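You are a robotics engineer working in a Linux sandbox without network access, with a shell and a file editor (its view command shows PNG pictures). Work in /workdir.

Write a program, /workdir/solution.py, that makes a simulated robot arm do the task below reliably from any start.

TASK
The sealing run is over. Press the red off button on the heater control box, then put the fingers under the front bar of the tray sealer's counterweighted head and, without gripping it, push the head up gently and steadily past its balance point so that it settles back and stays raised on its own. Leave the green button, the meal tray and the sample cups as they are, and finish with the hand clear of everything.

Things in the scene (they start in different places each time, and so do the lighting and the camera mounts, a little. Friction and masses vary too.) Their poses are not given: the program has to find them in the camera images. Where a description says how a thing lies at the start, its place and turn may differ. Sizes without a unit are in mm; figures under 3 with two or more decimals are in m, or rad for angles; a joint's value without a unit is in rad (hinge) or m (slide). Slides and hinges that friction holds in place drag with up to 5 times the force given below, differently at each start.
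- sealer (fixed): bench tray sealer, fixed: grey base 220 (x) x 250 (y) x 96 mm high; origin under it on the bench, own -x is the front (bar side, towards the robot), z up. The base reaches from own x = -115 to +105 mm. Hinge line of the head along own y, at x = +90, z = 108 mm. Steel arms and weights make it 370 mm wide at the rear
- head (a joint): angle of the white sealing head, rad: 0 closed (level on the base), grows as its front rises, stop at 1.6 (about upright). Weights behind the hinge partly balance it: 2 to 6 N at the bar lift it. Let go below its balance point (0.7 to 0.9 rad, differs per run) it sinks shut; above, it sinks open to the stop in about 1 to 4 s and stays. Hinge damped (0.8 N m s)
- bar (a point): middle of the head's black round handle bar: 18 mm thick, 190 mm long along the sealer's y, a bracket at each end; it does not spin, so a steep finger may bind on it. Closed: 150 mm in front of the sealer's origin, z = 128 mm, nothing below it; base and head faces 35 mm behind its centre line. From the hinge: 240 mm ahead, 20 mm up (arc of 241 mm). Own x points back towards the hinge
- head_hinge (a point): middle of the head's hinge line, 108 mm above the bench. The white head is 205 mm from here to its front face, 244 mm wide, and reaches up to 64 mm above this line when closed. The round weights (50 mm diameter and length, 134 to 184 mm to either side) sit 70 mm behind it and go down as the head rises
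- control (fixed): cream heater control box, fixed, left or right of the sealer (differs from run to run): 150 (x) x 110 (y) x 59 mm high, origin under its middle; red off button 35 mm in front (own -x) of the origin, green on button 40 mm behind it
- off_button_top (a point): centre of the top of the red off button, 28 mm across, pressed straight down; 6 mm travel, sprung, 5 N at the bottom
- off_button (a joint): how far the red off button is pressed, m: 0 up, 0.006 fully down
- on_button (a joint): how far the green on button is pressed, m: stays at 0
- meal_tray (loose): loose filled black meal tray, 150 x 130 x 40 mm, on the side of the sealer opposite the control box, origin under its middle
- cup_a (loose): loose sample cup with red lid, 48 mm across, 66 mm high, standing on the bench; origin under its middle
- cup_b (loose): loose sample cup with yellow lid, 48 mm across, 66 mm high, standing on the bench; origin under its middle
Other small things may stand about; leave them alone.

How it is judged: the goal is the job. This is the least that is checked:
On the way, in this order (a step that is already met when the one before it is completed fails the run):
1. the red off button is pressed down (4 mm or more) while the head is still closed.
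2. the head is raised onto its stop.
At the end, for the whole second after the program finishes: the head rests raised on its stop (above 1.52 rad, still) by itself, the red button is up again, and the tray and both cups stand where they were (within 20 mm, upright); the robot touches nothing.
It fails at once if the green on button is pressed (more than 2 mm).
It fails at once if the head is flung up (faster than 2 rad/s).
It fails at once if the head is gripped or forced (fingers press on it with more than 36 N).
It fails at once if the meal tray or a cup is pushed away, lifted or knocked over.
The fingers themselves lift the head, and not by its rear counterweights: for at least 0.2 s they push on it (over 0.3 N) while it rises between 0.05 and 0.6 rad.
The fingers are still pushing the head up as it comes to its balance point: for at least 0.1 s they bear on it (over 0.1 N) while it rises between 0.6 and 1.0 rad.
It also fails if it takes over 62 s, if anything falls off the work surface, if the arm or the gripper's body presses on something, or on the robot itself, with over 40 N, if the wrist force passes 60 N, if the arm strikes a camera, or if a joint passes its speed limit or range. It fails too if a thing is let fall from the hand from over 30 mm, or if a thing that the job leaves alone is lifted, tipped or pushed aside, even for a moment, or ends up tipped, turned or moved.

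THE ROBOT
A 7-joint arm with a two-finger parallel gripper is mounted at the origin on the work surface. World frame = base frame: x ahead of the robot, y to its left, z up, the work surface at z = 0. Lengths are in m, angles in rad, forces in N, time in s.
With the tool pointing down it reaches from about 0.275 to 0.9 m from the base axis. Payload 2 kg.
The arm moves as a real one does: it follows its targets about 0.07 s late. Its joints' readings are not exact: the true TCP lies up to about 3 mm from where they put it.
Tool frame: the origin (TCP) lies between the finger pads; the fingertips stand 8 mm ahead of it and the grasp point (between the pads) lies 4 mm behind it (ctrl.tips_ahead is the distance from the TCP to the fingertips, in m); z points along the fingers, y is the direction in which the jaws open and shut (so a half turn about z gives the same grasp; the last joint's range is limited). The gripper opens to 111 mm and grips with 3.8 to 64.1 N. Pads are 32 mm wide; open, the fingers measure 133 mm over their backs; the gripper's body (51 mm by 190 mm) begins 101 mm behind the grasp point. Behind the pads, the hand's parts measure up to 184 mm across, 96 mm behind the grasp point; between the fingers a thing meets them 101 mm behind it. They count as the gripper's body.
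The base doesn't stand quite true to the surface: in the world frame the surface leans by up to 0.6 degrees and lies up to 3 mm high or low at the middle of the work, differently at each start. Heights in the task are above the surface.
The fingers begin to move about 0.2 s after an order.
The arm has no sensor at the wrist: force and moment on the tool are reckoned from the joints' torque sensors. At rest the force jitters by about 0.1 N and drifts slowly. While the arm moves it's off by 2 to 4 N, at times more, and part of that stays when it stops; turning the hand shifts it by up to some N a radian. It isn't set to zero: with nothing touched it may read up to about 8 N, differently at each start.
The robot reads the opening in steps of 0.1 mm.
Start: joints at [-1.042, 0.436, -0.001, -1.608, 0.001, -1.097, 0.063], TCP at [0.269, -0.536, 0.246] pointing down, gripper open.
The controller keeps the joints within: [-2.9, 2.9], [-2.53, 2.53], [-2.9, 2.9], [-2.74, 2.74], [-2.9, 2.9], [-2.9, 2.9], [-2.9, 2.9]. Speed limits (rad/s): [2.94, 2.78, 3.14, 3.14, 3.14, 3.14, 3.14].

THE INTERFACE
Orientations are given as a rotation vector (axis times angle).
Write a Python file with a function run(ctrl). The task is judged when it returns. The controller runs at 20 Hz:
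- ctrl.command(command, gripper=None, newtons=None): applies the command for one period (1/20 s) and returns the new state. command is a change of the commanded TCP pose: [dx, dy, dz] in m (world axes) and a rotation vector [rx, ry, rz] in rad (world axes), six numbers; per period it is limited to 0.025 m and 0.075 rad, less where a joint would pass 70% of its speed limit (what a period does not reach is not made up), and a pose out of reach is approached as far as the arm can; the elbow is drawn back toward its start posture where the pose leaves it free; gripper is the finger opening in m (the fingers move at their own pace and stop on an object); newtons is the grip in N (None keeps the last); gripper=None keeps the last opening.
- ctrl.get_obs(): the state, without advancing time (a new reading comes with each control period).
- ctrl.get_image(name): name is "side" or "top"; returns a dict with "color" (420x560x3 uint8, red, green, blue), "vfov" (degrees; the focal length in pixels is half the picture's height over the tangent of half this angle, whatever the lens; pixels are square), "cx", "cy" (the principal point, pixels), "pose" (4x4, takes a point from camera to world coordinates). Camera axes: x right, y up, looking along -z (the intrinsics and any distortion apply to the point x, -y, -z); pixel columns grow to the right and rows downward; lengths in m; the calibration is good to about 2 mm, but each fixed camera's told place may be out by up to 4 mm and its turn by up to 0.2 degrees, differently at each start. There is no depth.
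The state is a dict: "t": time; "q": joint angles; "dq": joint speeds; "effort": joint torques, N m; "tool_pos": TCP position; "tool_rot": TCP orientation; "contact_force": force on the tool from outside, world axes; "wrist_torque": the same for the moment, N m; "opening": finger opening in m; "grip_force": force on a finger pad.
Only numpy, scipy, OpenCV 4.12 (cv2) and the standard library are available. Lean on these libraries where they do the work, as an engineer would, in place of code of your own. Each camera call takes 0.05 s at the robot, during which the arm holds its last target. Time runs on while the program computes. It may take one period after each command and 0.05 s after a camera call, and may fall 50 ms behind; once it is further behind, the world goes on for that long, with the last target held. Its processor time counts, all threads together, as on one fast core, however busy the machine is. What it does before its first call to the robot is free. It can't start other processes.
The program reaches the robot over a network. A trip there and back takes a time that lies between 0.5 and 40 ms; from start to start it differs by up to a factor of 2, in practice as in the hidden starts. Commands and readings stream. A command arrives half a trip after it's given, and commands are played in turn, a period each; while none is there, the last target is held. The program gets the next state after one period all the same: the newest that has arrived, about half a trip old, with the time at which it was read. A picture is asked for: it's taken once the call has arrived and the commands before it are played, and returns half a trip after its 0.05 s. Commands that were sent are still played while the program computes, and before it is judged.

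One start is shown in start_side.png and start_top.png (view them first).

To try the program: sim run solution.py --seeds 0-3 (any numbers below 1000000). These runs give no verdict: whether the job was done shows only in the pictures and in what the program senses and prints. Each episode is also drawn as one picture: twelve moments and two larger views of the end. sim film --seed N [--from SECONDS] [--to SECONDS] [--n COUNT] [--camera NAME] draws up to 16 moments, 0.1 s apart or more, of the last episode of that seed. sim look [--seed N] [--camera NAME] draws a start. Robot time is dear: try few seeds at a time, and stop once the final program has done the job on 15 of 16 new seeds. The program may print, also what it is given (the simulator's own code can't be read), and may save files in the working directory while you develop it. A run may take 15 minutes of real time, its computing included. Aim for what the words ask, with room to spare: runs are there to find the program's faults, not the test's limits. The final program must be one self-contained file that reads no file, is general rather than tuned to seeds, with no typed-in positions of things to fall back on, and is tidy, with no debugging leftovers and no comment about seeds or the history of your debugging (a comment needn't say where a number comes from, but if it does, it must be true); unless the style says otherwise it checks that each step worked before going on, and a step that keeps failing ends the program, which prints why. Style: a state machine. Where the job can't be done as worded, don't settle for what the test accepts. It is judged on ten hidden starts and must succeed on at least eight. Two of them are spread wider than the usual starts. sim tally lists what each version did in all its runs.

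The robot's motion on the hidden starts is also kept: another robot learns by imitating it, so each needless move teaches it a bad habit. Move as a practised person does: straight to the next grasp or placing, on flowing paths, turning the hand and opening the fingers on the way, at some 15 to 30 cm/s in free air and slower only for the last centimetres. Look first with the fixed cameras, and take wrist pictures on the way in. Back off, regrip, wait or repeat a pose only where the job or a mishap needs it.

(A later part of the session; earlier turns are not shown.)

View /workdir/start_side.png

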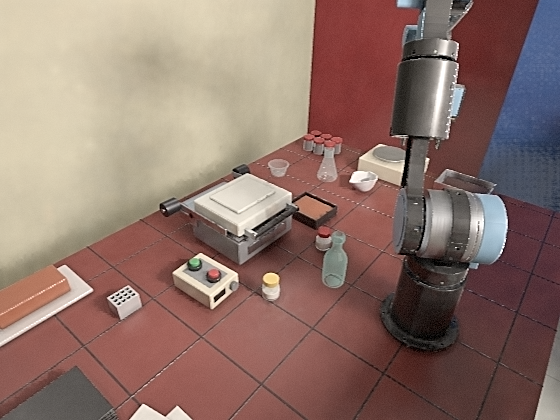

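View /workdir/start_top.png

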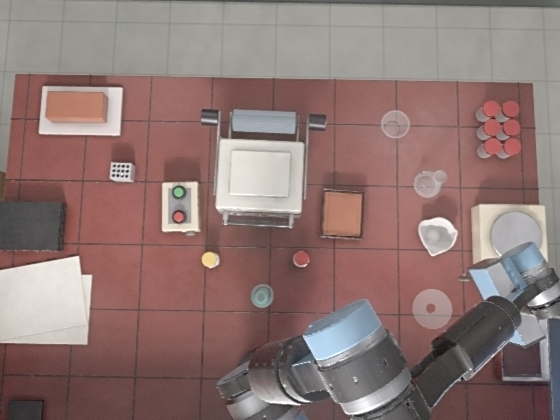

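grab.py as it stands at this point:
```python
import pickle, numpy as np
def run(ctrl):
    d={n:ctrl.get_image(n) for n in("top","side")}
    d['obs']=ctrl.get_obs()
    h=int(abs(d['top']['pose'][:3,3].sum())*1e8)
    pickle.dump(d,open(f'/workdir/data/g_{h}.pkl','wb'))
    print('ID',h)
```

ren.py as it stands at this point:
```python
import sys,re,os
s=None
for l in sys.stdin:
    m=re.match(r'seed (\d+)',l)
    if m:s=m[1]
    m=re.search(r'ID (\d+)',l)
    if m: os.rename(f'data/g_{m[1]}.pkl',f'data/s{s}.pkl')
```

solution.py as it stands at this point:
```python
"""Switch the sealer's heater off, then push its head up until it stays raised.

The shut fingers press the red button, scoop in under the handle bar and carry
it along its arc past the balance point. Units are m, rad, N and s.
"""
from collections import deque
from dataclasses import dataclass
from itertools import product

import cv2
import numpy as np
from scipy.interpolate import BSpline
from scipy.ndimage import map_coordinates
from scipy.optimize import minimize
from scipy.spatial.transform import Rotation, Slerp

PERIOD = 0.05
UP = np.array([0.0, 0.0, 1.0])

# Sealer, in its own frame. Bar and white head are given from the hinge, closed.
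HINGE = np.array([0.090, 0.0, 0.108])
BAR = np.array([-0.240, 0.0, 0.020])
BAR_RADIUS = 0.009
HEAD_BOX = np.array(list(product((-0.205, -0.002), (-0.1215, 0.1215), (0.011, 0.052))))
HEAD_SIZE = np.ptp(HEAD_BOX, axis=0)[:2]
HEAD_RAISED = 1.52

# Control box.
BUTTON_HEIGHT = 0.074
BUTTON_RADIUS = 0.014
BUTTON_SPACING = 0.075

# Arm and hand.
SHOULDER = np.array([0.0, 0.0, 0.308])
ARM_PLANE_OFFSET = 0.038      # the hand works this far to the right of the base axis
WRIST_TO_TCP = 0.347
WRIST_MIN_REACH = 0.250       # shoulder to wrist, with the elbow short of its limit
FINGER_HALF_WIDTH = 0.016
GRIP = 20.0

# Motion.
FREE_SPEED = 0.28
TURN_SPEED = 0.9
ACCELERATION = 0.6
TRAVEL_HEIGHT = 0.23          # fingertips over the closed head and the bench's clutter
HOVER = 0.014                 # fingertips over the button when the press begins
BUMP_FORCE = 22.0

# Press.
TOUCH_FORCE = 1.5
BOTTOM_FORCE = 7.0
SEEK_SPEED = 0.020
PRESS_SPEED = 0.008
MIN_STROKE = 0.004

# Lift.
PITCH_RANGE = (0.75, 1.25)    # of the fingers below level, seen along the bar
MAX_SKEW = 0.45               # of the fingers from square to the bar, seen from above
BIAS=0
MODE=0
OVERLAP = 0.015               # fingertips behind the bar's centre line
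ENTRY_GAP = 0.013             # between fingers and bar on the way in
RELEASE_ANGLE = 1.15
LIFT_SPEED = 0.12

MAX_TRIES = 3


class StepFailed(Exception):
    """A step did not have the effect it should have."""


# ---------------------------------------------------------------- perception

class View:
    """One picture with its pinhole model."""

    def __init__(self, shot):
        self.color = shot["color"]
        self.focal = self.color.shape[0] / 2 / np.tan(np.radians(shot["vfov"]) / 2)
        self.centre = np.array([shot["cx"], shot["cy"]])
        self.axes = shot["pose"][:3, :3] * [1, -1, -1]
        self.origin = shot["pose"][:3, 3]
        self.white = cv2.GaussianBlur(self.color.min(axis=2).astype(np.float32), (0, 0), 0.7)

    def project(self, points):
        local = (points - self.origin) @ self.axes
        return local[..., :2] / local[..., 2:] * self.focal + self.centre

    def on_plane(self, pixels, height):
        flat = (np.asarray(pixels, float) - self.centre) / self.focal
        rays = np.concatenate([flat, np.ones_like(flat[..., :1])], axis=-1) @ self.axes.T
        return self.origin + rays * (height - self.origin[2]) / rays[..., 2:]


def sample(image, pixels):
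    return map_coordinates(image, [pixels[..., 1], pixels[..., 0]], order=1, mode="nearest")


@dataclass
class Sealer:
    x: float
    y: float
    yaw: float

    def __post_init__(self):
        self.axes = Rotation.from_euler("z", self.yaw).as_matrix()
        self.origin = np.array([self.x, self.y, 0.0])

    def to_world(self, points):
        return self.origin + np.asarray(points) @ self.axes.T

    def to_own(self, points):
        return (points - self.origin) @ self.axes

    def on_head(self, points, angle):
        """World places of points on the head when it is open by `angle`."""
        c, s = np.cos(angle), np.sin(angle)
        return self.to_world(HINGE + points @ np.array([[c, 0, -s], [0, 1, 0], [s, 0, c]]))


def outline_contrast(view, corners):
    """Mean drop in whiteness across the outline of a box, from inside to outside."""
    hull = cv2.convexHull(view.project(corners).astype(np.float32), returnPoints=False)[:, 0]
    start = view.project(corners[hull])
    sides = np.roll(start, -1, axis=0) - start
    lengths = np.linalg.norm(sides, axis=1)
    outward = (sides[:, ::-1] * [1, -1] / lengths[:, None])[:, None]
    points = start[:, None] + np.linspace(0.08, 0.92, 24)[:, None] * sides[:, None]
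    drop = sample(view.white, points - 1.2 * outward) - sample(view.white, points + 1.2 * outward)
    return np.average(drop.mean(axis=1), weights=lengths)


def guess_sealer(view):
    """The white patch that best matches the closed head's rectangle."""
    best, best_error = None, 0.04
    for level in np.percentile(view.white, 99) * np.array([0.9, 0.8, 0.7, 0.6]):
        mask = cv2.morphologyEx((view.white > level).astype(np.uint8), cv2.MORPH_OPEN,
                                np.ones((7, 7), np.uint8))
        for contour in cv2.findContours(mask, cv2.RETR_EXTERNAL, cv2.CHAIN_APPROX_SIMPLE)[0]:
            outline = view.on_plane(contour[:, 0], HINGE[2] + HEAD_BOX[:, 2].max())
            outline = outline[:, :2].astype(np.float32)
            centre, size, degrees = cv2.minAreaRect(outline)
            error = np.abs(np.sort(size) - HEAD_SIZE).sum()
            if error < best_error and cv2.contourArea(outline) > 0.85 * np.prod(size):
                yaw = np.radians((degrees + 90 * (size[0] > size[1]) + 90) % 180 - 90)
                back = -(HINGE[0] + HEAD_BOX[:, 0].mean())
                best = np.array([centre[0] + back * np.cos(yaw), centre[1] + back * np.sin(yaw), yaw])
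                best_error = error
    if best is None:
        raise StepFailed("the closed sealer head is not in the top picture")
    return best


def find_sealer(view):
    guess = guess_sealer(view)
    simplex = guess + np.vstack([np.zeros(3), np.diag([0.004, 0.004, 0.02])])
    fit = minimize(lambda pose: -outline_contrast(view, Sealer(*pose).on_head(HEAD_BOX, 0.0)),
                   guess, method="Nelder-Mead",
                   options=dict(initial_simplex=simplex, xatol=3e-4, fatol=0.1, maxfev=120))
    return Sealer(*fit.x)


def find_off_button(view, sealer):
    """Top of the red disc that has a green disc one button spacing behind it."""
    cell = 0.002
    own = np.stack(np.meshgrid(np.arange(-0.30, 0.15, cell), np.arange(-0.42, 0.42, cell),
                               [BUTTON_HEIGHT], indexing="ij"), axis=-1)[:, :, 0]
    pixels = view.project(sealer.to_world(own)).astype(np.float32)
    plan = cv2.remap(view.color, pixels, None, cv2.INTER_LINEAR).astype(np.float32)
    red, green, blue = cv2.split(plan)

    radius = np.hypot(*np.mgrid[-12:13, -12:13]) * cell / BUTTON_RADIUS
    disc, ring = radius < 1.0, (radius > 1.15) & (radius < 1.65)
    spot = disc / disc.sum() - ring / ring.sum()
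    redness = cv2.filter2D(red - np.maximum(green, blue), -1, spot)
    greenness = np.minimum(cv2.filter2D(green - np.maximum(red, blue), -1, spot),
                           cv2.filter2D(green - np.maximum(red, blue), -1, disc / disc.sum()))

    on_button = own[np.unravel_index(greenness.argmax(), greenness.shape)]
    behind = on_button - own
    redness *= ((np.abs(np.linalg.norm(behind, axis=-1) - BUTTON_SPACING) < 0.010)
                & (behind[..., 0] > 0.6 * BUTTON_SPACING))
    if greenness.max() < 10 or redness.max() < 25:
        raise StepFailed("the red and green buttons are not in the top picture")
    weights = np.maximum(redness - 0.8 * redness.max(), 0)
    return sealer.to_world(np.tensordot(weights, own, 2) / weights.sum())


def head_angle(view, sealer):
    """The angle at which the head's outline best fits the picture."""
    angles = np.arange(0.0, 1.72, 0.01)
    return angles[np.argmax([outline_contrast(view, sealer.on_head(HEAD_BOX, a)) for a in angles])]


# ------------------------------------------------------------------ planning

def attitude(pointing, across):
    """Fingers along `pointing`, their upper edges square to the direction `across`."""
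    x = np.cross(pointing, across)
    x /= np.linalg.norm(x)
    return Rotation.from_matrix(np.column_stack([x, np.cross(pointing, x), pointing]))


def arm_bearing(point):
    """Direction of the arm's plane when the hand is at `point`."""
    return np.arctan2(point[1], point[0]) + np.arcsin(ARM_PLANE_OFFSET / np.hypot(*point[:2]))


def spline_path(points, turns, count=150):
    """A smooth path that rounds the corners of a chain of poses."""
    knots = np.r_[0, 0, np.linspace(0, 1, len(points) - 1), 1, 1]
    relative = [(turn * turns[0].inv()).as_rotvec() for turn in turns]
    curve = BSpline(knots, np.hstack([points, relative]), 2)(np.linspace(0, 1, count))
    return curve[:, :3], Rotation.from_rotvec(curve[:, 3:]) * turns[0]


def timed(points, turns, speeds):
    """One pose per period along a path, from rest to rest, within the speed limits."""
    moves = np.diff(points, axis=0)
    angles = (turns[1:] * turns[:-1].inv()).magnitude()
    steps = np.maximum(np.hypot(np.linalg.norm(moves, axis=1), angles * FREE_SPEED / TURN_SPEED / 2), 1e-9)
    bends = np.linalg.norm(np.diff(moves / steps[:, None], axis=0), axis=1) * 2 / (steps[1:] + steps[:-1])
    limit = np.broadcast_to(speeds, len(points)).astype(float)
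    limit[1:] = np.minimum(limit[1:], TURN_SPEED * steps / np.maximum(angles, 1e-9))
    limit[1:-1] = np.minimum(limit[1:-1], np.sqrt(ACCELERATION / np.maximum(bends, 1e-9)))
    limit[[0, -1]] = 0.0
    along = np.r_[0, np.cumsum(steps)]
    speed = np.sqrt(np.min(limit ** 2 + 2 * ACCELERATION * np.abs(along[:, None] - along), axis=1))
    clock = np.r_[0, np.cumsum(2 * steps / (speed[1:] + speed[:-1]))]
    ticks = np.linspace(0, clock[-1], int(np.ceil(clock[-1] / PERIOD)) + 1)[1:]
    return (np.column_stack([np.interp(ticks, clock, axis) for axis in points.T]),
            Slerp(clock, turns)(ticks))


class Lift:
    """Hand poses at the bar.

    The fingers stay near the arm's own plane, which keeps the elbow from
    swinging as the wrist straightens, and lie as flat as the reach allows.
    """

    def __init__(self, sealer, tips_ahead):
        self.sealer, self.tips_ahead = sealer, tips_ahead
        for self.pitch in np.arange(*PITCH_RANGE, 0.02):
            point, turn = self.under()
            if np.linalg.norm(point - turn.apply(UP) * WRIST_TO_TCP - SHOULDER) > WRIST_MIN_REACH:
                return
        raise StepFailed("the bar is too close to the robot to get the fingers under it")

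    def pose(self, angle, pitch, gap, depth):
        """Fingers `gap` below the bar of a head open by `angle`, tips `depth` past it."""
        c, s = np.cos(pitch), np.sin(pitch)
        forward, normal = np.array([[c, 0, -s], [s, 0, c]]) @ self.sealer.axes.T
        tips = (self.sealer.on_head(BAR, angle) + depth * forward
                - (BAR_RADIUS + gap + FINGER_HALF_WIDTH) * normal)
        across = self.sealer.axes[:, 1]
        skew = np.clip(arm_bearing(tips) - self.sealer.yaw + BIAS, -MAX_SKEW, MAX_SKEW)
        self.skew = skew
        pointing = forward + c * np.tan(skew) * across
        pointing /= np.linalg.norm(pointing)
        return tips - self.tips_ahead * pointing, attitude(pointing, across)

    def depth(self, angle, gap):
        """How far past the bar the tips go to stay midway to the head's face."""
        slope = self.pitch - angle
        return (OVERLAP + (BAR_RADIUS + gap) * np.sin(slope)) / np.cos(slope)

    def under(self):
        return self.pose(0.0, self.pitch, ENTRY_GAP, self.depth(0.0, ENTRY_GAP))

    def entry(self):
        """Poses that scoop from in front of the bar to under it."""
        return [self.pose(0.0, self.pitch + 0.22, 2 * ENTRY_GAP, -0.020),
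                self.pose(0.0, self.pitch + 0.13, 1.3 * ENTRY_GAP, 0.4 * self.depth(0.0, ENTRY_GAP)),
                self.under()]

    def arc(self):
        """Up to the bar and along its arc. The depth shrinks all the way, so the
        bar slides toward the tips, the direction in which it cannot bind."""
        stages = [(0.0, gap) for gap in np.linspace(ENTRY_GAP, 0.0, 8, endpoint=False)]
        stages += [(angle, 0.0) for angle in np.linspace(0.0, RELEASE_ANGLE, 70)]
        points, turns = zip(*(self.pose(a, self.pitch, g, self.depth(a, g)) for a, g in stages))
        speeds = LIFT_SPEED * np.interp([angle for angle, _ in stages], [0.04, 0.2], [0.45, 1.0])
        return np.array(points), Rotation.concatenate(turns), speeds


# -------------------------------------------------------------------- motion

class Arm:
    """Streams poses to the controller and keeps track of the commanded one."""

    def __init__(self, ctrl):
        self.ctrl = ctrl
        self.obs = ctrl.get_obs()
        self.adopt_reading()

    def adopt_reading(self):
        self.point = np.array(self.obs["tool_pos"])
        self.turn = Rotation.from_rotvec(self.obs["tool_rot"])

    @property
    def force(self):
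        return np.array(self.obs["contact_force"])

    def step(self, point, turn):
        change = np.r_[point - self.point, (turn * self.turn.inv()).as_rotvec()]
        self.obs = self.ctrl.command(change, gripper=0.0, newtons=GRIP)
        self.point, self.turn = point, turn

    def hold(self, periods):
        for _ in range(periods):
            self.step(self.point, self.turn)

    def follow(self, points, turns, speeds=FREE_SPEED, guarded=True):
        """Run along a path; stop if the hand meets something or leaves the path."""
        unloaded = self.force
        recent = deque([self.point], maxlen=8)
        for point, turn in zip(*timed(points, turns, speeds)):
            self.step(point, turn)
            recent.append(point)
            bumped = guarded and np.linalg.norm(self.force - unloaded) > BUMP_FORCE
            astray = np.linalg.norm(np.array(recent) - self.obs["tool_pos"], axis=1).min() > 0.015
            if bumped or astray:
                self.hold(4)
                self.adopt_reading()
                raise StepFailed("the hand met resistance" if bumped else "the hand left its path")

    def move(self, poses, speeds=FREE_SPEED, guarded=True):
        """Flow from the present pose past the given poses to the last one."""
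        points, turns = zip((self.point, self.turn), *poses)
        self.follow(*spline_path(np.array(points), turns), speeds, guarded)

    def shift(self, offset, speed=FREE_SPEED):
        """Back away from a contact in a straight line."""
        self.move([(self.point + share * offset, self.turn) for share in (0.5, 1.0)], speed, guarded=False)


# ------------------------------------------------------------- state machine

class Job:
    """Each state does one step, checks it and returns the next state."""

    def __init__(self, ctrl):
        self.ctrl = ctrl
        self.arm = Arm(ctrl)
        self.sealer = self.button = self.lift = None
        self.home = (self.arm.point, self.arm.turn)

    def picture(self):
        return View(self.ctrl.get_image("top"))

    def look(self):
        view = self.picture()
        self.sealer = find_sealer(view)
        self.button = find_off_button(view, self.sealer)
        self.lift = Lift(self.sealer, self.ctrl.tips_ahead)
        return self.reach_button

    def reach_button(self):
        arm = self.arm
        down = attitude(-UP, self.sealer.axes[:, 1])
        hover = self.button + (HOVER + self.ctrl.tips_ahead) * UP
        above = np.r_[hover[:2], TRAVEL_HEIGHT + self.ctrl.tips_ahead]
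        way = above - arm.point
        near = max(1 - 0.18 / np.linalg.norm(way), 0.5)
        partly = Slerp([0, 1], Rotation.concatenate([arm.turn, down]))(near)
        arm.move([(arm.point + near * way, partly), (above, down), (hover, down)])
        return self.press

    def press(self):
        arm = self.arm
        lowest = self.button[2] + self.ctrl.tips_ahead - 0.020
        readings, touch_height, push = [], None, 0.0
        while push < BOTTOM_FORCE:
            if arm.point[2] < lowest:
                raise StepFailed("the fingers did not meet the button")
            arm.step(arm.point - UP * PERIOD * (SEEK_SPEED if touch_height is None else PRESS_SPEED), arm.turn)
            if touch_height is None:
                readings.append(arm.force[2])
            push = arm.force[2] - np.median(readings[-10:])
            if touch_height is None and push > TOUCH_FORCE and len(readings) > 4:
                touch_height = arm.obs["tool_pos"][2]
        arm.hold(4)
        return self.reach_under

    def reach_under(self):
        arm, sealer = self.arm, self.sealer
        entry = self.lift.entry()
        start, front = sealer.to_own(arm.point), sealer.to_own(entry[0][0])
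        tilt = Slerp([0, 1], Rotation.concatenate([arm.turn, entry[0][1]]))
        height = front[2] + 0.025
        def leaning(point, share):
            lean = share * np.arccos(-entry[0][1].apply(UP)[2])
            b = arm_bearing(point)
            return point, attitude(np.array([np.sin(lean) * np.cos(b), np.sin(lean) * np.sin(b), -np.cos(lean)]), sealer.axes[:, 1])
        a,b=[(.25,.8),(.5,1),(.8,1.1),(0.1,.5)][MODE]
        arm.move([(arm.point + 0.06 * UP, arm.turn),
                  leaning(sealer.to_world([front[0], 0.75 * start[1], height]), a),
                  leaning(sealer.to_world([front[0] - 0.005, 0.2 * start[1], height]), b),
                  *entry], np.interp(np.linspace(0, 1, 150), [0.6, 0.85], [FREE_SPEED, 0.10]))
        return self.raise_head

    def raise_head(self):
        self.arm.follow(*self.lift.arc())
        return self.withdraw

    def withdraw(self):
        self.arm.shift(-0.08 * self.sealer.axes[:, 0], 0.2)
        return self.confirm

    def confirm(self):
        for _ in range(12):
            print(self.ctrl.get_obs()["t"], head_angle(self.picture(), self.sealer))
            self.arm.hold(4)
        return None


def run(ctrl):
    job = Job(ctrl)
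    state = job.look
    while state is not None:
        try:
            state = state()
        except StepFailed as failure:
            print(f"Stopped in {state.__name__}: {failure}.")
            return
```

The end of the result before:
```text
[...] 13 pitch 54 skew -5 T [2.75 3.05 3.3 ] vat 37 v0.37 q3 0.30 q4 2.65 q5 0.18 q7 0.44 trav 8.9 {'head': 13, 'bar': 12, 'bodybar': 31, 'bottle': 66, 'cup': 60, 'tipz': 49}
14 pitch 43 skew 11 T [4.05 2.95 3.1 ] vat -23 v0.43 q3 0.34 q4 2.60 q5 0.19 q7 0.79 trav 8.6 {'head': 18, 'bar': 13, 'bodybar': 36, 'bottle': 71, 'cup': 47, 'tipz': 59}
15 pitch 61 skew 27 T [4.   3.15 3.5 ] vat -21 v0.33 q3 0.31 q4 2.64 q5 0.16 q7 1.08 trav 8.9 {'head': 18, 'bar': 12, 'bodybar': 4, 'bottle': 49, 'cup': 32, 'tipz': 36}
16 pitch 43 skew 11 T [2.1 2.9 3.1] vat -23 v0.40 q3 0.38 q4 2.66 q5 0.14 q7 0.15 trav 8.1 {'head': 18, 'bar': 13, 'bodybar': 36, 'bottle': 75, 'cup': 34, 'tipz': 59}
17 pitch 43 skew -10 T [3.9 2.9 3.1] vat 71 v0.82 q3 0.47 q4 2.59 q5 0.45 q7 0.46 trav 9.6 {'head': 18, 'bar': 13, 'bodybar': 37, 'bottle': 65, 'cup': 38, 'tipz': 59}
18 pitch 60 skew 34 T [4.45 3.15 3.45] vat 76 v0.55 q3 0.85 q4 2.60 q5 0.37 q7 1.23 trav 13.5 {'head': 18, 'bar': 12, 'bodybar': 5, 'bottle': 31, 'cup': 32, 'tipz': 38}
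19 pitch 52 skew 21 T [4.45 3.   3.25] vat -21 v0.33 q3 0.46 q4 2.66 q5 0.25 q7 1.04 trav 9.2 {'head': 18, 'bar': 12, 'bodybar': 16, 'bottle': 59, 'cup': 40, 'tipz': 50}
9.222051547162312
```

```bash
cd /workdir; python - <<'E'
s=open('solution.py').read()
s=s.replace("MAX_SKEW = 0.45 ","MAX_SKEW = 0.55 ").replace("\nBIAS=0\nMODE=0","").replace(" + BIAS","").replace("OVERLAP = 0.015","OVERLAP = 0.014")
s=s.replace("        a,b=[(.25,.8),(.5,1),(.8,1.1),(0.1,.5)][MODE]\n","").replace("height]), a),","height]), 0.25),").replace("height]), b),","height]), 0.8),")
s=s.replace('''    def depth(self, angle, gap):
        """How far past the bar the tips go to stay midway to the head's face."""
        slope = self.pitch - angle
''','''    @staticmethod
    def depth(slope, gap):
        """How far past the bar the tips go to stay midway to the head's face."""
''').replace("self.depth(0.0, ENTRY_GAP)","self.depth(self.pitch, ENTRY_GAP)")
s=s.replace('''        points, turns = zip(*(self.pose(a, self.pitch, g, self.depth(a, g)) for a, g in stages))
''','''        poses = []
        for angle, gap in stages:
            pitch = self.pitch + max(RELEASE_PITCH - self.pitch, 0.0) * (angle / RELEASE_ANGLE) ** 2
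            poses.append(self.pose(angle, pitch, gap, self.depth(pitch - angle, gap)))
        points, turns = zip(*poses)
''').replace("LIFT_SPEED = 0.12","RELEASE_PITCH = 1.05\nLIFT_SPEED = 0.12")
open('solution.py','w').write(s)
E
OMP_NUM_THREADS=1 python off.py MAX_SKEW=.55 | cut -c1-170
cat > devtail.py <<'E'

import pickle as _pk
_run=run
def run(ctrl):
    class W:
        tips_ahead=ctrl.tips_ahead
        log=[];ims=[]
        def get_obs(s):return ctrl.get_obs()
        def get_image(s,n):
            i=ctrl.get_image(n);s.ims.append((ctrl.get_obs()['t'],n,i));return i
        def command(s,c,**k):
            o=ctrl.command(c,**k);s.log.append(dict(o,c=c,st=cur[0]));return o
    cur=['']
    import functools
    for n in('look','reach_button','press','reach_under','raise_head','withdraw','confirm'):
        def wrap(f,n=n):
            @functools.wraps(f)
            def g(s):
                cur[0]=n;return f(s)
            return g
        setattr(Job,n,wrap(getattr(Job,n)))
    w=W()
    try:_run(w)
    finally:
        h=int(abs(w.ims[0][2]['pose'][:3,3].sum())*1e8)
        _pk.dump((w.log,w.ims),open(f'/workdir/data/g_{h}.pkl','wb'));print('ID',h)
E
sed -i "s/    m=re.match/    print(l,end='')\n    m=re.match/; s#data/s{s}#data/r{s}#" ren.py
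cat > go.sh <<'E'
cat solution.py devtail.py > dev.py; sim run dev.py --seeds $1 | python ren.py
E
sh go.sh 0
cat > show.py <<'E'
import pickle,sys,numpy as np
np.set_printoptions(precision=2,suppress=True,linewidth=170)
log,ims=pickle.load(open(f'data/r{sys.argv[1]}.pkl','rb'))
for i,l in enumerate(log):
    if l['st'] in sys.argv[2:] or (len(sys.argv)==2 and(l['st']=='press' or i%3==0)):print('%.2f'%l['t'],l['st'][:8],(l['tool_pos']*1000).round(1),l['contact_force'].round(1),l['q'],'%.1f'%(l['c'][2]*1000))
E
python show.py 0
```

```text
0 pitch 54 skew 13 T [2.35 3.   3.3 ] vat -21 v0.37 q3 0.20 q4 2.65 q5 0.14 q7 0.44 trav 9.1 {'head': 16, 'bar': 12, 'bodybar': 23, 'bottle': 68, 'cup': 47, 'tipz': 50}
1 pitch 43 skew -9 T [2.45 2.95 3.15] vat -23 v0.41 q3 0.28 q4 2.64 q5 0.19 q7 0.48 trav 8.9 {'head': 19, 'bar': 13, 'bodybar': 40, 'bottle': 63, 'cup': 49, 'tipz': 60}
2 pitch 43 skew 29 T [2.45 2.9  3.15] vat -24 v0.56 q3 0.17 q4 2.64 q5 0.27 q7 0.61 trav 10.1 {'head': 17, 'bar': 13, 'bodybar': 20, 'bottle': 41, 'cup': 28, 'tipz': 58}
3 pitch 51 skew -7 T [2.6 3.  3.2] vat -23 v0.33 q3 0.29 q4 2.67 q5 0.18 q7 0.48 trav 8.9 {'head': 20, 'bar': 12, 'bodybar': 35, 'bottle': 63, 'cup': 54, 'tipz': 54}
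4 pitch 53 skew 16 T [2.3  3.   3.25] vat -21 v0.38 q3 0.19 q4 2.66 q5 0.11 q7 0.45 trav 9.1 {'head': 18, 'bar': 12, 'bodybar': 21, 'bottle': 68, 'cup': 49, 'tipz': 51}
5 pitch 54 skew -2 T [4.05 3.   3.3 ] vat -26 v0.32 q3 0.54 q4 2.66 q5 0.25 q7 0.74 trav 8.2 {'head': 20, 'bar': 12, 'bodybar': 36, 'bottle': 66, 'cup': 35, 'tipz': 51}
6 pitch 59 skew 20 T [4.15 3.1  3.4 ] vat -19 v0.31 q3 0.39 q4 2.66 q5 0.20 q7 1.00 trav 8.6 {'head': 19, 'bar': 12, 'bodybar': 11, 'bottle': 52, 'cup': 43, 'tipz': 43}
7 pitch 61 skew 16 T [2.1  3.15 3.45] vat -19 v0.36 q3 0.20 q4 2.64 q5 0.22 q7 0.60 trav 9.4 {'head': 20, 'bar': 12, 'bodybar': 10, 'bottle': 61, 'cup': 48, 'tipz': 39}
8 pitch 50 skew 15 T [3.85 3.   3.2 ] vat -21 v0.34 q3 0.30 q4 2.66 q5 0.16 q7 0.87 trav 9.1 {'head': 19, 'bar': 13, 'bodybar': 25, 'bottle': 78, 'cup': 48, 'tipz': 54}
9 pitch 53 skew -11 T [3.6  3.   3.25] vat -25 v0.34 q3 0.41 q4 2.66 q5 0.19 q7 0.49 trav 8.4 {'head': 19, 'bar': 12, 'bodybar': 26, 'bottle': 53, 'cup': 54, 'tipz': 51}
10 pitch 45 skew 17 T [2.3  2.9  3.15] vat -24 v0.39 q3 0.18 q4 2.68 q5 0.12 q7 0.36 trav 8.5 {'head': 17, 'bar': 13, 'bodybar': 28, 'bottle': 73, 'cup': 43, 'tipz': 58}
11 pitch 44 skew 13 T [3.95 2.95 3.15] vat -23 v0.41 q3 0.33 q4 2.66 q5 0.18 q7 0.85 trav 9.7 {'head': 19, 'bar': 13, 'bodybar': 34, 'bottle': 74, 'cup': 37, 'tipz': 59}
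12 pitch 51 skew 12 T [2.8 3.  3.2] vat -23 v0.40 q3 0.27 q4 2.65 q5 0.15 q7 0.34 trav 9.0 {'head': 15, 'bar': 12, 'bodybar': 28, 'bottle': 71, 'cup': 53, 'tipz': 54}
13 pitch 54 skew -5 T [2.75 3.   3.3 ] vat 35 v0.39 q3 0.30 q4 2.65 q5 0.18 q7 0.44 trav 9.1 {'head': 13, 'bar': 12, 'bodybar': 32, 'bottle': 66, 'cup': 60, 'tipz': 51}
14 pitch 43 skew 11 T [4.05 2.95 3.15] vat -23 v0.43 q3 0.34 q4 2.60 q5 0.19 q7 0.79 trav 9.4 {'head': 19, 'bar': 13, 'bodybar': 37, 'bottle': 72, 'cup': 48, 'tipz': 60}
15 pitch 60 skew 27 T [4.   3.1  3.45] vat -20 v0.34 q3 0.40 q4 2.63 q5 0.20 q7 1.08 trav 10.0 {'head': 18, 'bar': 12, 'bodybar': 7, 'bottle': 47, 'cup': 38, 'tipz': 40}
16 pitch 43 skew 11 T [2.1  2.9  3.15] vat -23 v0.40 q3 0.18 q4 2.66 q5 0.14 q7 0.23 trav 8.5 {'head': 19, 'bar': 13, 'bodybar': 37, 'bottle': 76, 'cup': 34, 'tipz': 60}
17 pitch 43 skew -11 T [3.9  2.9  3.15] vat -23 v0.41 q3 0.44 q4 2.59 q5 0.22 q7 0.46 trav 9.4 {'head': 19, 'bar': 13, 'bodybar': 38, 'bottle': 66, 'cup': 38, 'tipz': 60}
18 pitch 59 skew 32 T [4.45 3.1  3.4 ] vat -23 v0.53 q3 0.93 q4 2.59 q5 0.38 q7 1.29 trav 13.8 {'head': 19, 'bar': 12, 'bodybar': 9, 'bottle': 36, 'cup': 38, 'tipz': 42}
19 pitch 52 skew 21 T [4.45 3.   3.25] vat -21 v0.33 q3 0.46 q4 2.66 q5 0.24 q7 1.04 trav 9.2 {'head': 19, 'bar': 12, 'bodybar': 17, 'bottle': 59, 'cup': 41, 'tipz': 51}
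9.32019633953572
seed 0: ran (14.82 s, 0.05 s of it while the program computed)
  peaks (forces smoothed over 0.04 s; joint_speed as a share of its limit): {'wrist_N': 20.21, 'joint_speed': 0.3}
  printed:
    10.1167 1.57
    10.4 1.59
    10.6833 1.59
    10.9667 1.59
    11.25 1.59
    11.525 1.59
    11.8083 1.59
    12.0917 1.59
    12.375 1.59
    12.6583 1.59
    12.9333 1.59
    13.2167 1.59
    ID 178015741
seed 0 drawn, picture: /workdir/pics/film_22_0.png
1 run
0.17 reach_bu [ 269.  -536.3  246.1] [ 2.2  3.  -4.9] [-1.04  0.44 -0.   -1.61  0.   -1.1   0.06] -0.0
0.32 reach_bu [ 270.  -533.5  245.6] [ 1.3  1.4 -4.8] [-1.04  0.43 -0.   -1.61  0.   -1.09  0.06] -0.1
0.47 reach_bu [ 276.4 -520.1  245. ] [-0.   1.4 -6.3] [-1.02  0.42  0.01 -1.64 -0.   -1.08  0.04] -0.2
0.62 reach_bu [ 289.9 -494.3  245.2] [ 0.7  2.  -5.7] [-0.99  0.39  0.02 -1.69 -0.01 -1.07  0.02] -0.3
0.77 reach_bu [ 307.4 -460.   245.1] [-0.5  3.5 -5.1] [-0.94  0.35  0.04 -1.74 -0.01 -1.05 -0.01] -0.3
0.92 reach_bu [ 325.4 -425.   244.8] [-0.5  2.5 -5.6] [-0.89  0.32  0.06 -1.79 -0.02 -1.03 -0.04] -0.3
1.07 reach_bu [ 342.7 -390.4  243.9] [-1.3  2.6 -5.1] [-0.84  0.29  0.08 -1.83 -0.03 -1.02 -0.07] -0.3
1.22 reach_bu [ 360.  -355.8  243.1] [-1.2  2.6 -5.6] [-0.79  0.26  0.1  -1.87 -0.03 -1.01 -0.09] -0.3
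1.37 reach_bu [ 377.4 -321.3  242.3] [-3.5  2.7 -5.5] [-0.73  0.24  0.12 -1.9  -0.03 -1.   -0.11] -0.3
1.52 reach_bu [ 394.7 -286.7  241.5] [-3.7  2.2 -5. ] [-0.67  0.23  0.15 -1.93 -0.04 -0.99 -0.13] -1.1
1.67 reach_bu [ 411.5 -254.8  237.7] [-3.5  3.1 -5.8] [-0.61  0.22  0.17 -1.95 -0.04 -0.97 -0.14] -4.9
1.82 reach_bu [ 424.  -231.1  223.6] [-3.8  1.3 -4.9] [-0.57  0.23  0.18 -1.97 -0.05 -0.94 -0.15] -8.9
1.97 reach_bu [ 433.3 -213.5  195.7] [-4.2  2.1 -4.6] [-0.52  0.26  0.18 -2.01 -0.06 -0.87 -0.15] -13.2
2.12 reach_bu [ 438.9 -201.6  156.2] [-5.4  1.7 -6.1] [-0.49  0.32  0.17 -2.05 -0.08 -0.77 -0.14] -11.0
2.27 reach_bu [ 439.1 -197.8  121.7] [-6.4  1.4 -5.6] [-0.47  0.38  0.15 -2.07 -0.09 -0.69 -0.13] -6.6
2.42 reach_bu [ 439.1 -197.7  102.3] [-5.6  1.3 -6.5] [-0.45  0.41  0.13 -2.09 -0.09 -0.65 -0.13] -1.7
2.52 press [ 438.9 -199.    97.7] [-5.2  1.  -6. ] [-0.44  0.42  0.12 -2.09 -0.09 -0.63 -0.14] -1.0
2.57 press [ 438.9 -199.5   96.8] [-4.9  1.  -5.6] [-0.44  0.43  0.12 -2.09 -0.08 -0.63 -0.14] -1.0
2.62 press [ 438.8 -199.9   96.1] [-4.8  1.2 -5.5] [-0.44  0.43  0.12 -2.09 -0.08 -0.63 -0.14] -1.0
2.67 press [ 438.7 -200.2   95.4] [-4.9  1.2 -5.4] [-0.44  0.43  0.11 -2.09 -0.08 -0.63 -0.14] -1.0
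2.72 press [ 438.9 -200.4   94.5] [-5.   1.3 -5.6] [-0.43  0.43  0.11 -2.09 -0.08 -0.62 -0.14] -1.0
2.77 press [ 439.  -200.5   93.5] [-4.8  1.2 -5.6] [-0.43  0.43  0.1  -2.09 -0.08 -0.62 -0.15] -1.0
2.82 press [ 439.  -200.5   92.2] [-4.9  0.9 -5.4] [-0.43  0.44  0.1  -2.09 -0.07 -0.62 -0.15] -1.0
2.87 press [ 438.9 -200.5   90.9] [-5.2  0.7 -4.8] [-0.42  0.44  0.1  -2.08 -0.07 -0.62 -0.15] -1.0
2.92 press [ 438.9 -200.5   89.7] [-4.7  1.2 -3.4] [-0.42  0.44  0.09 -2.08 -0.07 -0.61 -0.15] -1.0
2.97 press [ 438.9 -200.5   88.5] [-4.6  1.4 -2.4] [-0.42  0.45  0.09 -2.08 -0.07 -0.61 -0.15] -0.4
3.02 press [ 438.9 -200.5   87.5] [-4.5  1.1 -2.3] [-0.42  0.45  0.09 -2.08 -0.07 -0.61 -0.16] -0.4
3.07 press [ 438.9 -200.5   86.9] [-4.   1.4 -2. ] [-0.41  0.45  0.08 -2.08 -0.06 -0.61 -0.16] -0.4
3.12 press [ 438.9 -200.5   86.5] [-4.   1.4 -1.8] [-0.41  0.45  0.08 -2.08 -0.06 -0.61 -0.16] -0.4
3.17 press [ 438.9 -200.5   86.2] [-4.2  1.4 -1.8] [-0.41  0.45  0.08 -2.08 -0.06 -0.61 -0.16] -0.4
3.22 press [ 438.9 -200.5   85.9] [-4.2  1.4 -1.3] [-0.41  0.45  0.07 -2.08 -0.06 -0.61 -0.16] -0.4
3.27 press [ 438.9 -200.5   85.6] [-4.2  1.6 -0.9] [-0.4   0.45  0.07 -2.08 -0.05 -0.61 -0.17] -0.4
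3.32 press [ 438.9 -200.5   85.2] [-4.4  1.5 -0.7] [-0.4   0.46  0.07 -2.08 -0.05 -0.61 -0.17] -0.4
3.37 press [ 438.9 -200.5   84.8] [-4.7  1.8  2.1] [-0.4   0.46  0.07 -2.08 -0.05 -0.6  -0.17] -0.4
3.42 press [ 438.9 -200.5   84.6] [-6.4  3.9 14.1] [-0.4   0.46  0.06 -2.08 -0.05 -0.6  -0.17] 0.0
3.47 press [ 439.  -200.5   84.5] [-7.6  4.5 15.9] [-0.4   0.46  0.06 -2.08 -0.05 -0.6  -0.17] 0.0
3.52 press [ 439.  -200.5   84.6] [-7.5  4.1 13.2] [-0.39  0.46  0.06 -2.08 -0.04 -0.6  -0.18] 0.0
3.57 press [ 439.  -200.5   84.6] [-6.7  3.7 11.1] [-0.39  0.46  0.05 -2.08 -0.04 -0.6  -0.18] 0.0
3.62 reach_un [ 439.  -200.5   84.6] [-6.7  3.5 10.1] [-0.39  0.46  0.05 -2.08 -0.04 -0.6  -0.18] 1.7
3.77 reach_un [ 438.9 -200.4   86.7] [-3.5  0.4 -3. ] [-0.38  0.46  0.05 -2.07 -0.03 -0.61 -0.19] 5.1
3.92 reach_un [ 436.1 -198.7  101.5] [-5.1  1.2 -7. ] [-0.38  0.43  0.04 -2.07 -0.03 -0.65 -0.19] 9.1
4.07 reach_un [ 432.8 -193.3  129.2] [-4.9  1.6 -4.9] [-0.37  0.37  0.03 -2.07 -0.02 -0.69 -0.19] 5.8
4.22 reach_un [ 421.7 -179.8  148.1] [-3.7  1.1 -5.2] [-0.34  0.31  0.02 -2.1  -0.   -0.69 -0.18] 2.5
4.37 reach_un [ 403.5 -157.5  154.5] [-5.6 -0.3 -7.2] [-0.29  0.25  0.   -2.18  0.01 -0.65 -0.16] 1.4
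4.52 reach_un [ 388.7 -123.2  158.2] [-5.3  0.3 -5.5] [-0.22  0.18 -0.   -2.27  0.02 -0.57 -0.11] 0.6
4.67 reach_un [385.4 -83.4 161. ] [-6.   0.9 -7.1] [-0.14  0.12  0.   -2.34  0.05 -0.49 -0.04] -0.0
4.82 reach_un [389.4 -43.1 160.9] [-4.8  0.4 -6.8] [-0.05  0.08  0.02 -2.41  0.05 -0.39  0.05] -1.1
4.97 reach_un [394.5  -3.8 157.5] [-5.5  1.  -7.3] [ 0.05  0.07  0.03 -2.47  0.03 -0.26  0.17] -2.9
5.12 reach_un [400.   28.1 149.3] [-5.6  1.1 -6.5] [ 0.15  0.09  0.02 -2.51  0.   -0.14  0.26] -4.9
5.27 reach_un [408.4  44.5 134.1] [-5.   0.7 -6.1] [ 0.2   0.15 -0.   -2.54  0.02 -0.01  0.28] -5.8
5.42 reach_un [419.2  47.4 116.3] [-4.9  1.4 -7.2] [ 0.2   0.22  0.01 -2.57  0.03  0.13  0.26] -4.1
5.57 reach_un [428.4  44.2 102.6] [-4.7  0.7 -7.5] [ 0.17  0.28  0.02 -2.59  0.04  0.24  0.25] -3.5
5.72 reach_un [438.   42.7  93.5] [-3.9  0.4 -7.8] [ 0.16  0.34  0.03 -2.61  0.04  0.36  0.24] -3.4
5.87 reach_un [447.   41.7  83.7] [-3.9  1.6 -7.4] [ 0.15  0.4   0.04 -2.63  0.04  0.48  0.22] -3.3
6.02 reach_un [455.2  40.4  73.6] [-4.   1.7 -7.9] [ 0.14  0.47  0.04 -2.65  0.04  0.6   0.21] -1.0
6.17 raise_he [456.4  39.1  66.4] [-3.9  1.9 -9.2] [ 0.13  0.5   0.05 -2.65  0.04  0.65  0.2 ] 1.3
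6.32 raise_he [456.7  39.8  73. ] [-4.2  1.8 -9.3] [ 0.13  0.48  0.05 -2.65  0.03  0.63  0.21] 2.7
6.47 raise_he [458.6  40.2  84.6] [-4.1  1.4 -8.1] [ 0.14  0.44  0.04 -2.65  0.03  0.6   0.21] 2.7
6.62 raise_he [456.7  40.1  90.7] [ -5.    2.  -12.8] [ 0.14  0.41  0.04 -2.65  0.03  0.56  0.21] 2.7
6.77 raise_he [456.6  40.   97.8] [ -5.2   1.9 -13.4] [ 0.14  0.39  0.03 -2.64  0.03  0.53  0.22] 2.8
6.92 raise_he [456.8  40.  106.1] [ -5.5   2.2 -12.8] [ 0.15  0.35  0.03 -2.63  0.02  0.49  0.22] 3.3
7.07 raise_he [457.1  39.9 116. ] [ -5.7   1.7 -13.5] [ 0.15  0.32  0.02 -2.63  0.02  0.44  0.22] 4.1
7.22 raise_he [457.8  39.7 128.2] [ -5.1   2.5 -13.4] [ 0.15  0.27  0.02 -2.61  0.02  0.38  0.23] 5.1
7.37 raise_he [459.8  39.4 143.6] [ -5.    1.2 -13.7] [ 0.16  0.22  0.01 -2.59  0.01  0.31  0.23] 5.8
7.52 raise_he [463.8  38.9 161.7] [ -4.    1.2 -13.2] [ 0.16  0.17  0.   -2.56  0.01  0.23  0.24] 5.7
7.67 raise_he [469.   38.3 179.2] [ -4.1   1.9 -13.3] [ 0.17  0.12 -0.   -2.53  0.    0.15  0.24] 5.5
7.82 raise_he [475.2  37.7 195.7] [ -4.5   0.2 -12.6] [ 0.17  0.09 -0.01 -2.49 -0.    0.07  0.24] 5.4
7.97 raise_he [482.6  36.9 211.7] [ -5.    1.7 -12.4] [ 0.16  0.06 -0.01 -2.45 -0.   -0.    0.24] 5.2
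8.12 raise_he [491.5  35.9 227.3] [ -4.7   2.7 -11.9] [ 0.16  0.04 -0.01 -2.41 -0.   -0.07  0.23] 4.9
8.27 raise_he [501.7  34.3 242.2] [ -5.6   1.7 -11.3] [ 0.16  0.03 -0.02 -2.36  0.   -0.14  0.22] 4.6
8.42 raise_he [512.6  32.9 255.9] [ -6.1   1.1 -10.9] [ 0.17  0.03 -0.03 -2.31  0.   -0.2   0.22] 4.3
8.57 raise_he [524.6  31.3 269.8] [ -5.    1.3 -10.8] [ 0.17  0.03 -0.04 -2.26  0.   -0.25  0.22] 4.0
8.72 raise_he [537.5  30.  282.2] [ -5.5  -0.3 -10.2] [ 0.17  0.04 -0.04 -2.21  0.   -0.31  0.21] 3.7
8.87 raise_he [551.4  28.5 293.2] [ -5.5   0.7 -10.1] [ 0.17  0.05 -0.05 -2.16  0.01 -0.36  0.21] 3.3
9.02 raise_he [566.1  26.8 303.3] [-6.3 -0.1 -9.8] [ 0.16  0.07 -0.05 -2.1   0.01 -0.41  0.2 ] 2.9
9.17 raise_he [581.5  25.  312.1] [-5.3  0.8 -9.4] [ 0.15  0.09 -0.05 -2.05  0.01 -0.45  0.19] 2.5
9.32 raise_he [596.8  23.  319.4] [-4.   1.1 -6.6] [ 0.15  0.11 -0.05 -2.    0.01 -0.49  0.19] 0.6
9.47 withdraw [601.7  21.9 319.7] [-3.6  1.1 -7.8] [ 0.15  0.12 -0.05 -1.98  0.01 -0.5   0.19] 0.0
9.62 withdraw [593.8  21.8 317.4] [-3.   0.4 -7.9] [ 0.16  0.11 -0.06 -1.99  0.01 -0.5   0.19] 0.0
9.77 withdraw [572.8  24.7 317.5] [-3.8  0.2 -7.5] [ 0.18  0.08 -0.07 -2.04 -0.   -0.5   0.22] 0.0
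9.92 withdraw [544.1  29.1 318.8] [-4.2  0.5 -6.3] [ 0.21  0.02 -0.08 -2.09 -0.03 -0.49  0.26] 0.0
10.07 withdraw [525.9  32.4 320.7] [-4.9  0.9 -7.5] [ 0.24 -0.01 -0.08 -2.13 -0.05 -0.49  0.29] -0.0
10.30 confirm [521.6  32.4 318.9] [-3.6  1.2 -7.1] [ 0.24 -0.02 -0.09 -2.14 -0.06 -0.49  0.3 ] 0.0
10.53 confirm [521.7  31.4 317.8] [-4.   1.4 -7.2] [ 0.24 -0.02 -0.09 -2.14 -0.06 -0.49  0.3 ] 0.0
10.68 confirm [521.8  31.9 318.1] [-3.8  1.4 -7. ] [ 0.25 -0.02 -0.09 -2.14 -0.06 -0.49  0.3 ] 0.0
10.92 confirm [521.8  32.2 318.4] [-3.9  1.4 -6.9] [ 0.25 -0.02 -0.1  -2.14 -0.06 -0.49  0.3 ] 0.0
11.15 confirm [521.8  32.2 318.7] [-4.1  1.3 -7.3] [ 0.26 -0.02 -0.1  -2.14 -0.06 -0.49  0.3 ] 0.0
11.38 confirm [521.8  32.1 319. ] [-4.4  1.1 -7.5] [ 0.26 -0.02 -0.1  -2.14 -0.06 -0.49  0.3 ] 0.0
11.53 confirm [521.8  32.2 319.1] [-4.3  1.3 -7.5] [ 0.26 -0.02 -0.11 -2.14 -0.06 -0.49  0.3 ] 0.0
11.76 confirm [521.8  32.2 318.8] [-4.2  1.3 -7.4] [ 0.26 -0.01 -0.11 -2.13 -0.06 -0.49  0.3 ] 0.0
11.99 confirm [521.8  32.2 318.7] [-4.   1.4 -7.6] [ 0.27 -0.01 -0.11 -2.13 -0.06 -0.49  0.3 ] 0.0
12.22 confirm [521.8  32.1 318.7] [-4.1  1.4 -7.6] [ 0.27 -0.01 -0.11 -2.13 -0.06 -0.49  0.3 ] 0.0
12.38 confirm [521.8  32.1 318.7] [-4.2  1.5 -7.6] [ 0.27 -0.01 -0.12 -2.13 -0.06 -0.49  0.3 ] 0.0
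12.61 confirm [521.8  32.2 318.7] [-4.   1.4 -7.5] [ 0.27 -0.01 -0.12 -2.13 -0.06 -0.49  0.3 ] 0.0
12.83 confirm [521.8  32.1 318.7] [-3.9  1.5 -7.5] [ 0.28 -0.01 -0.12 -2.13 -0.06 -0.49  0.3 ] 0.0
13.07 confirm [521.8  32.1 318.7] [-3.7  1.4 -7.5] [ 0.28 -0.01 -0.12 -2.13 -0.06 -0.49  0.3 ] 0.0
13.22 confirm [521.8  32.1 318.7] [-3.8  1.4 -7.5] [ 0.28 -0.01 -0.12 -2.13 -0.06 -0.49  0.3 ] 0.0
13.45 confirm [521.8  32.2 318.7] [-4.2  1.4 -7.4] [ 0.28 -0.01 -0.13 -2.13 -0.06 -0.49  0.3 ] 0.0
```

View /workdir/pics/film_22_0.png

```bash
cd /workdir; sim film --seed 0 --from 5 --to 10.5 --n 12 --camera side
```

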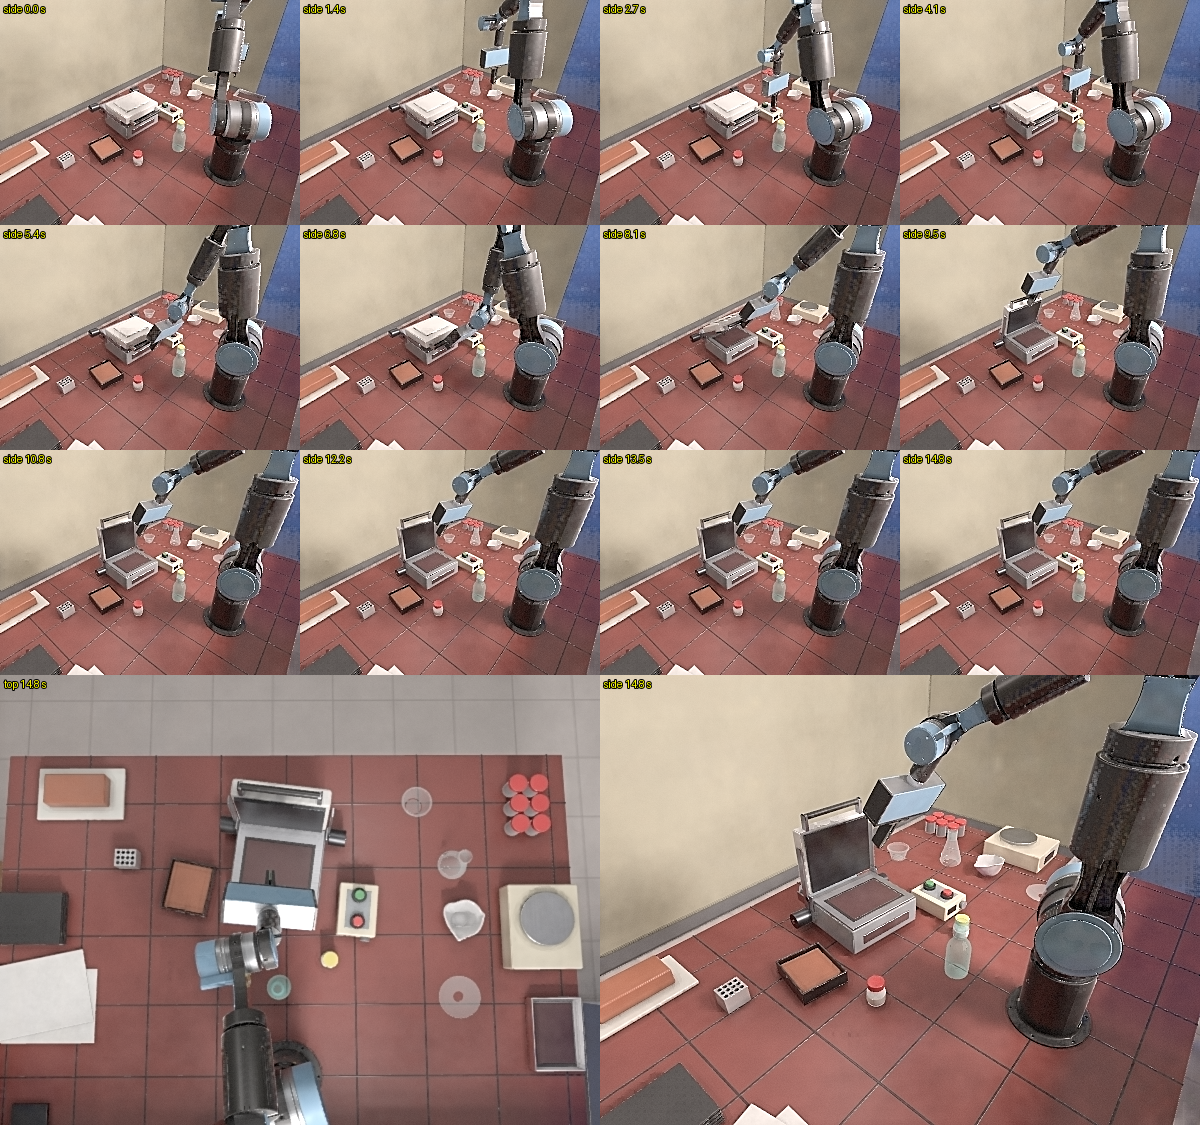

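```text
picture: /workdir/pics/part_0_0.png
```

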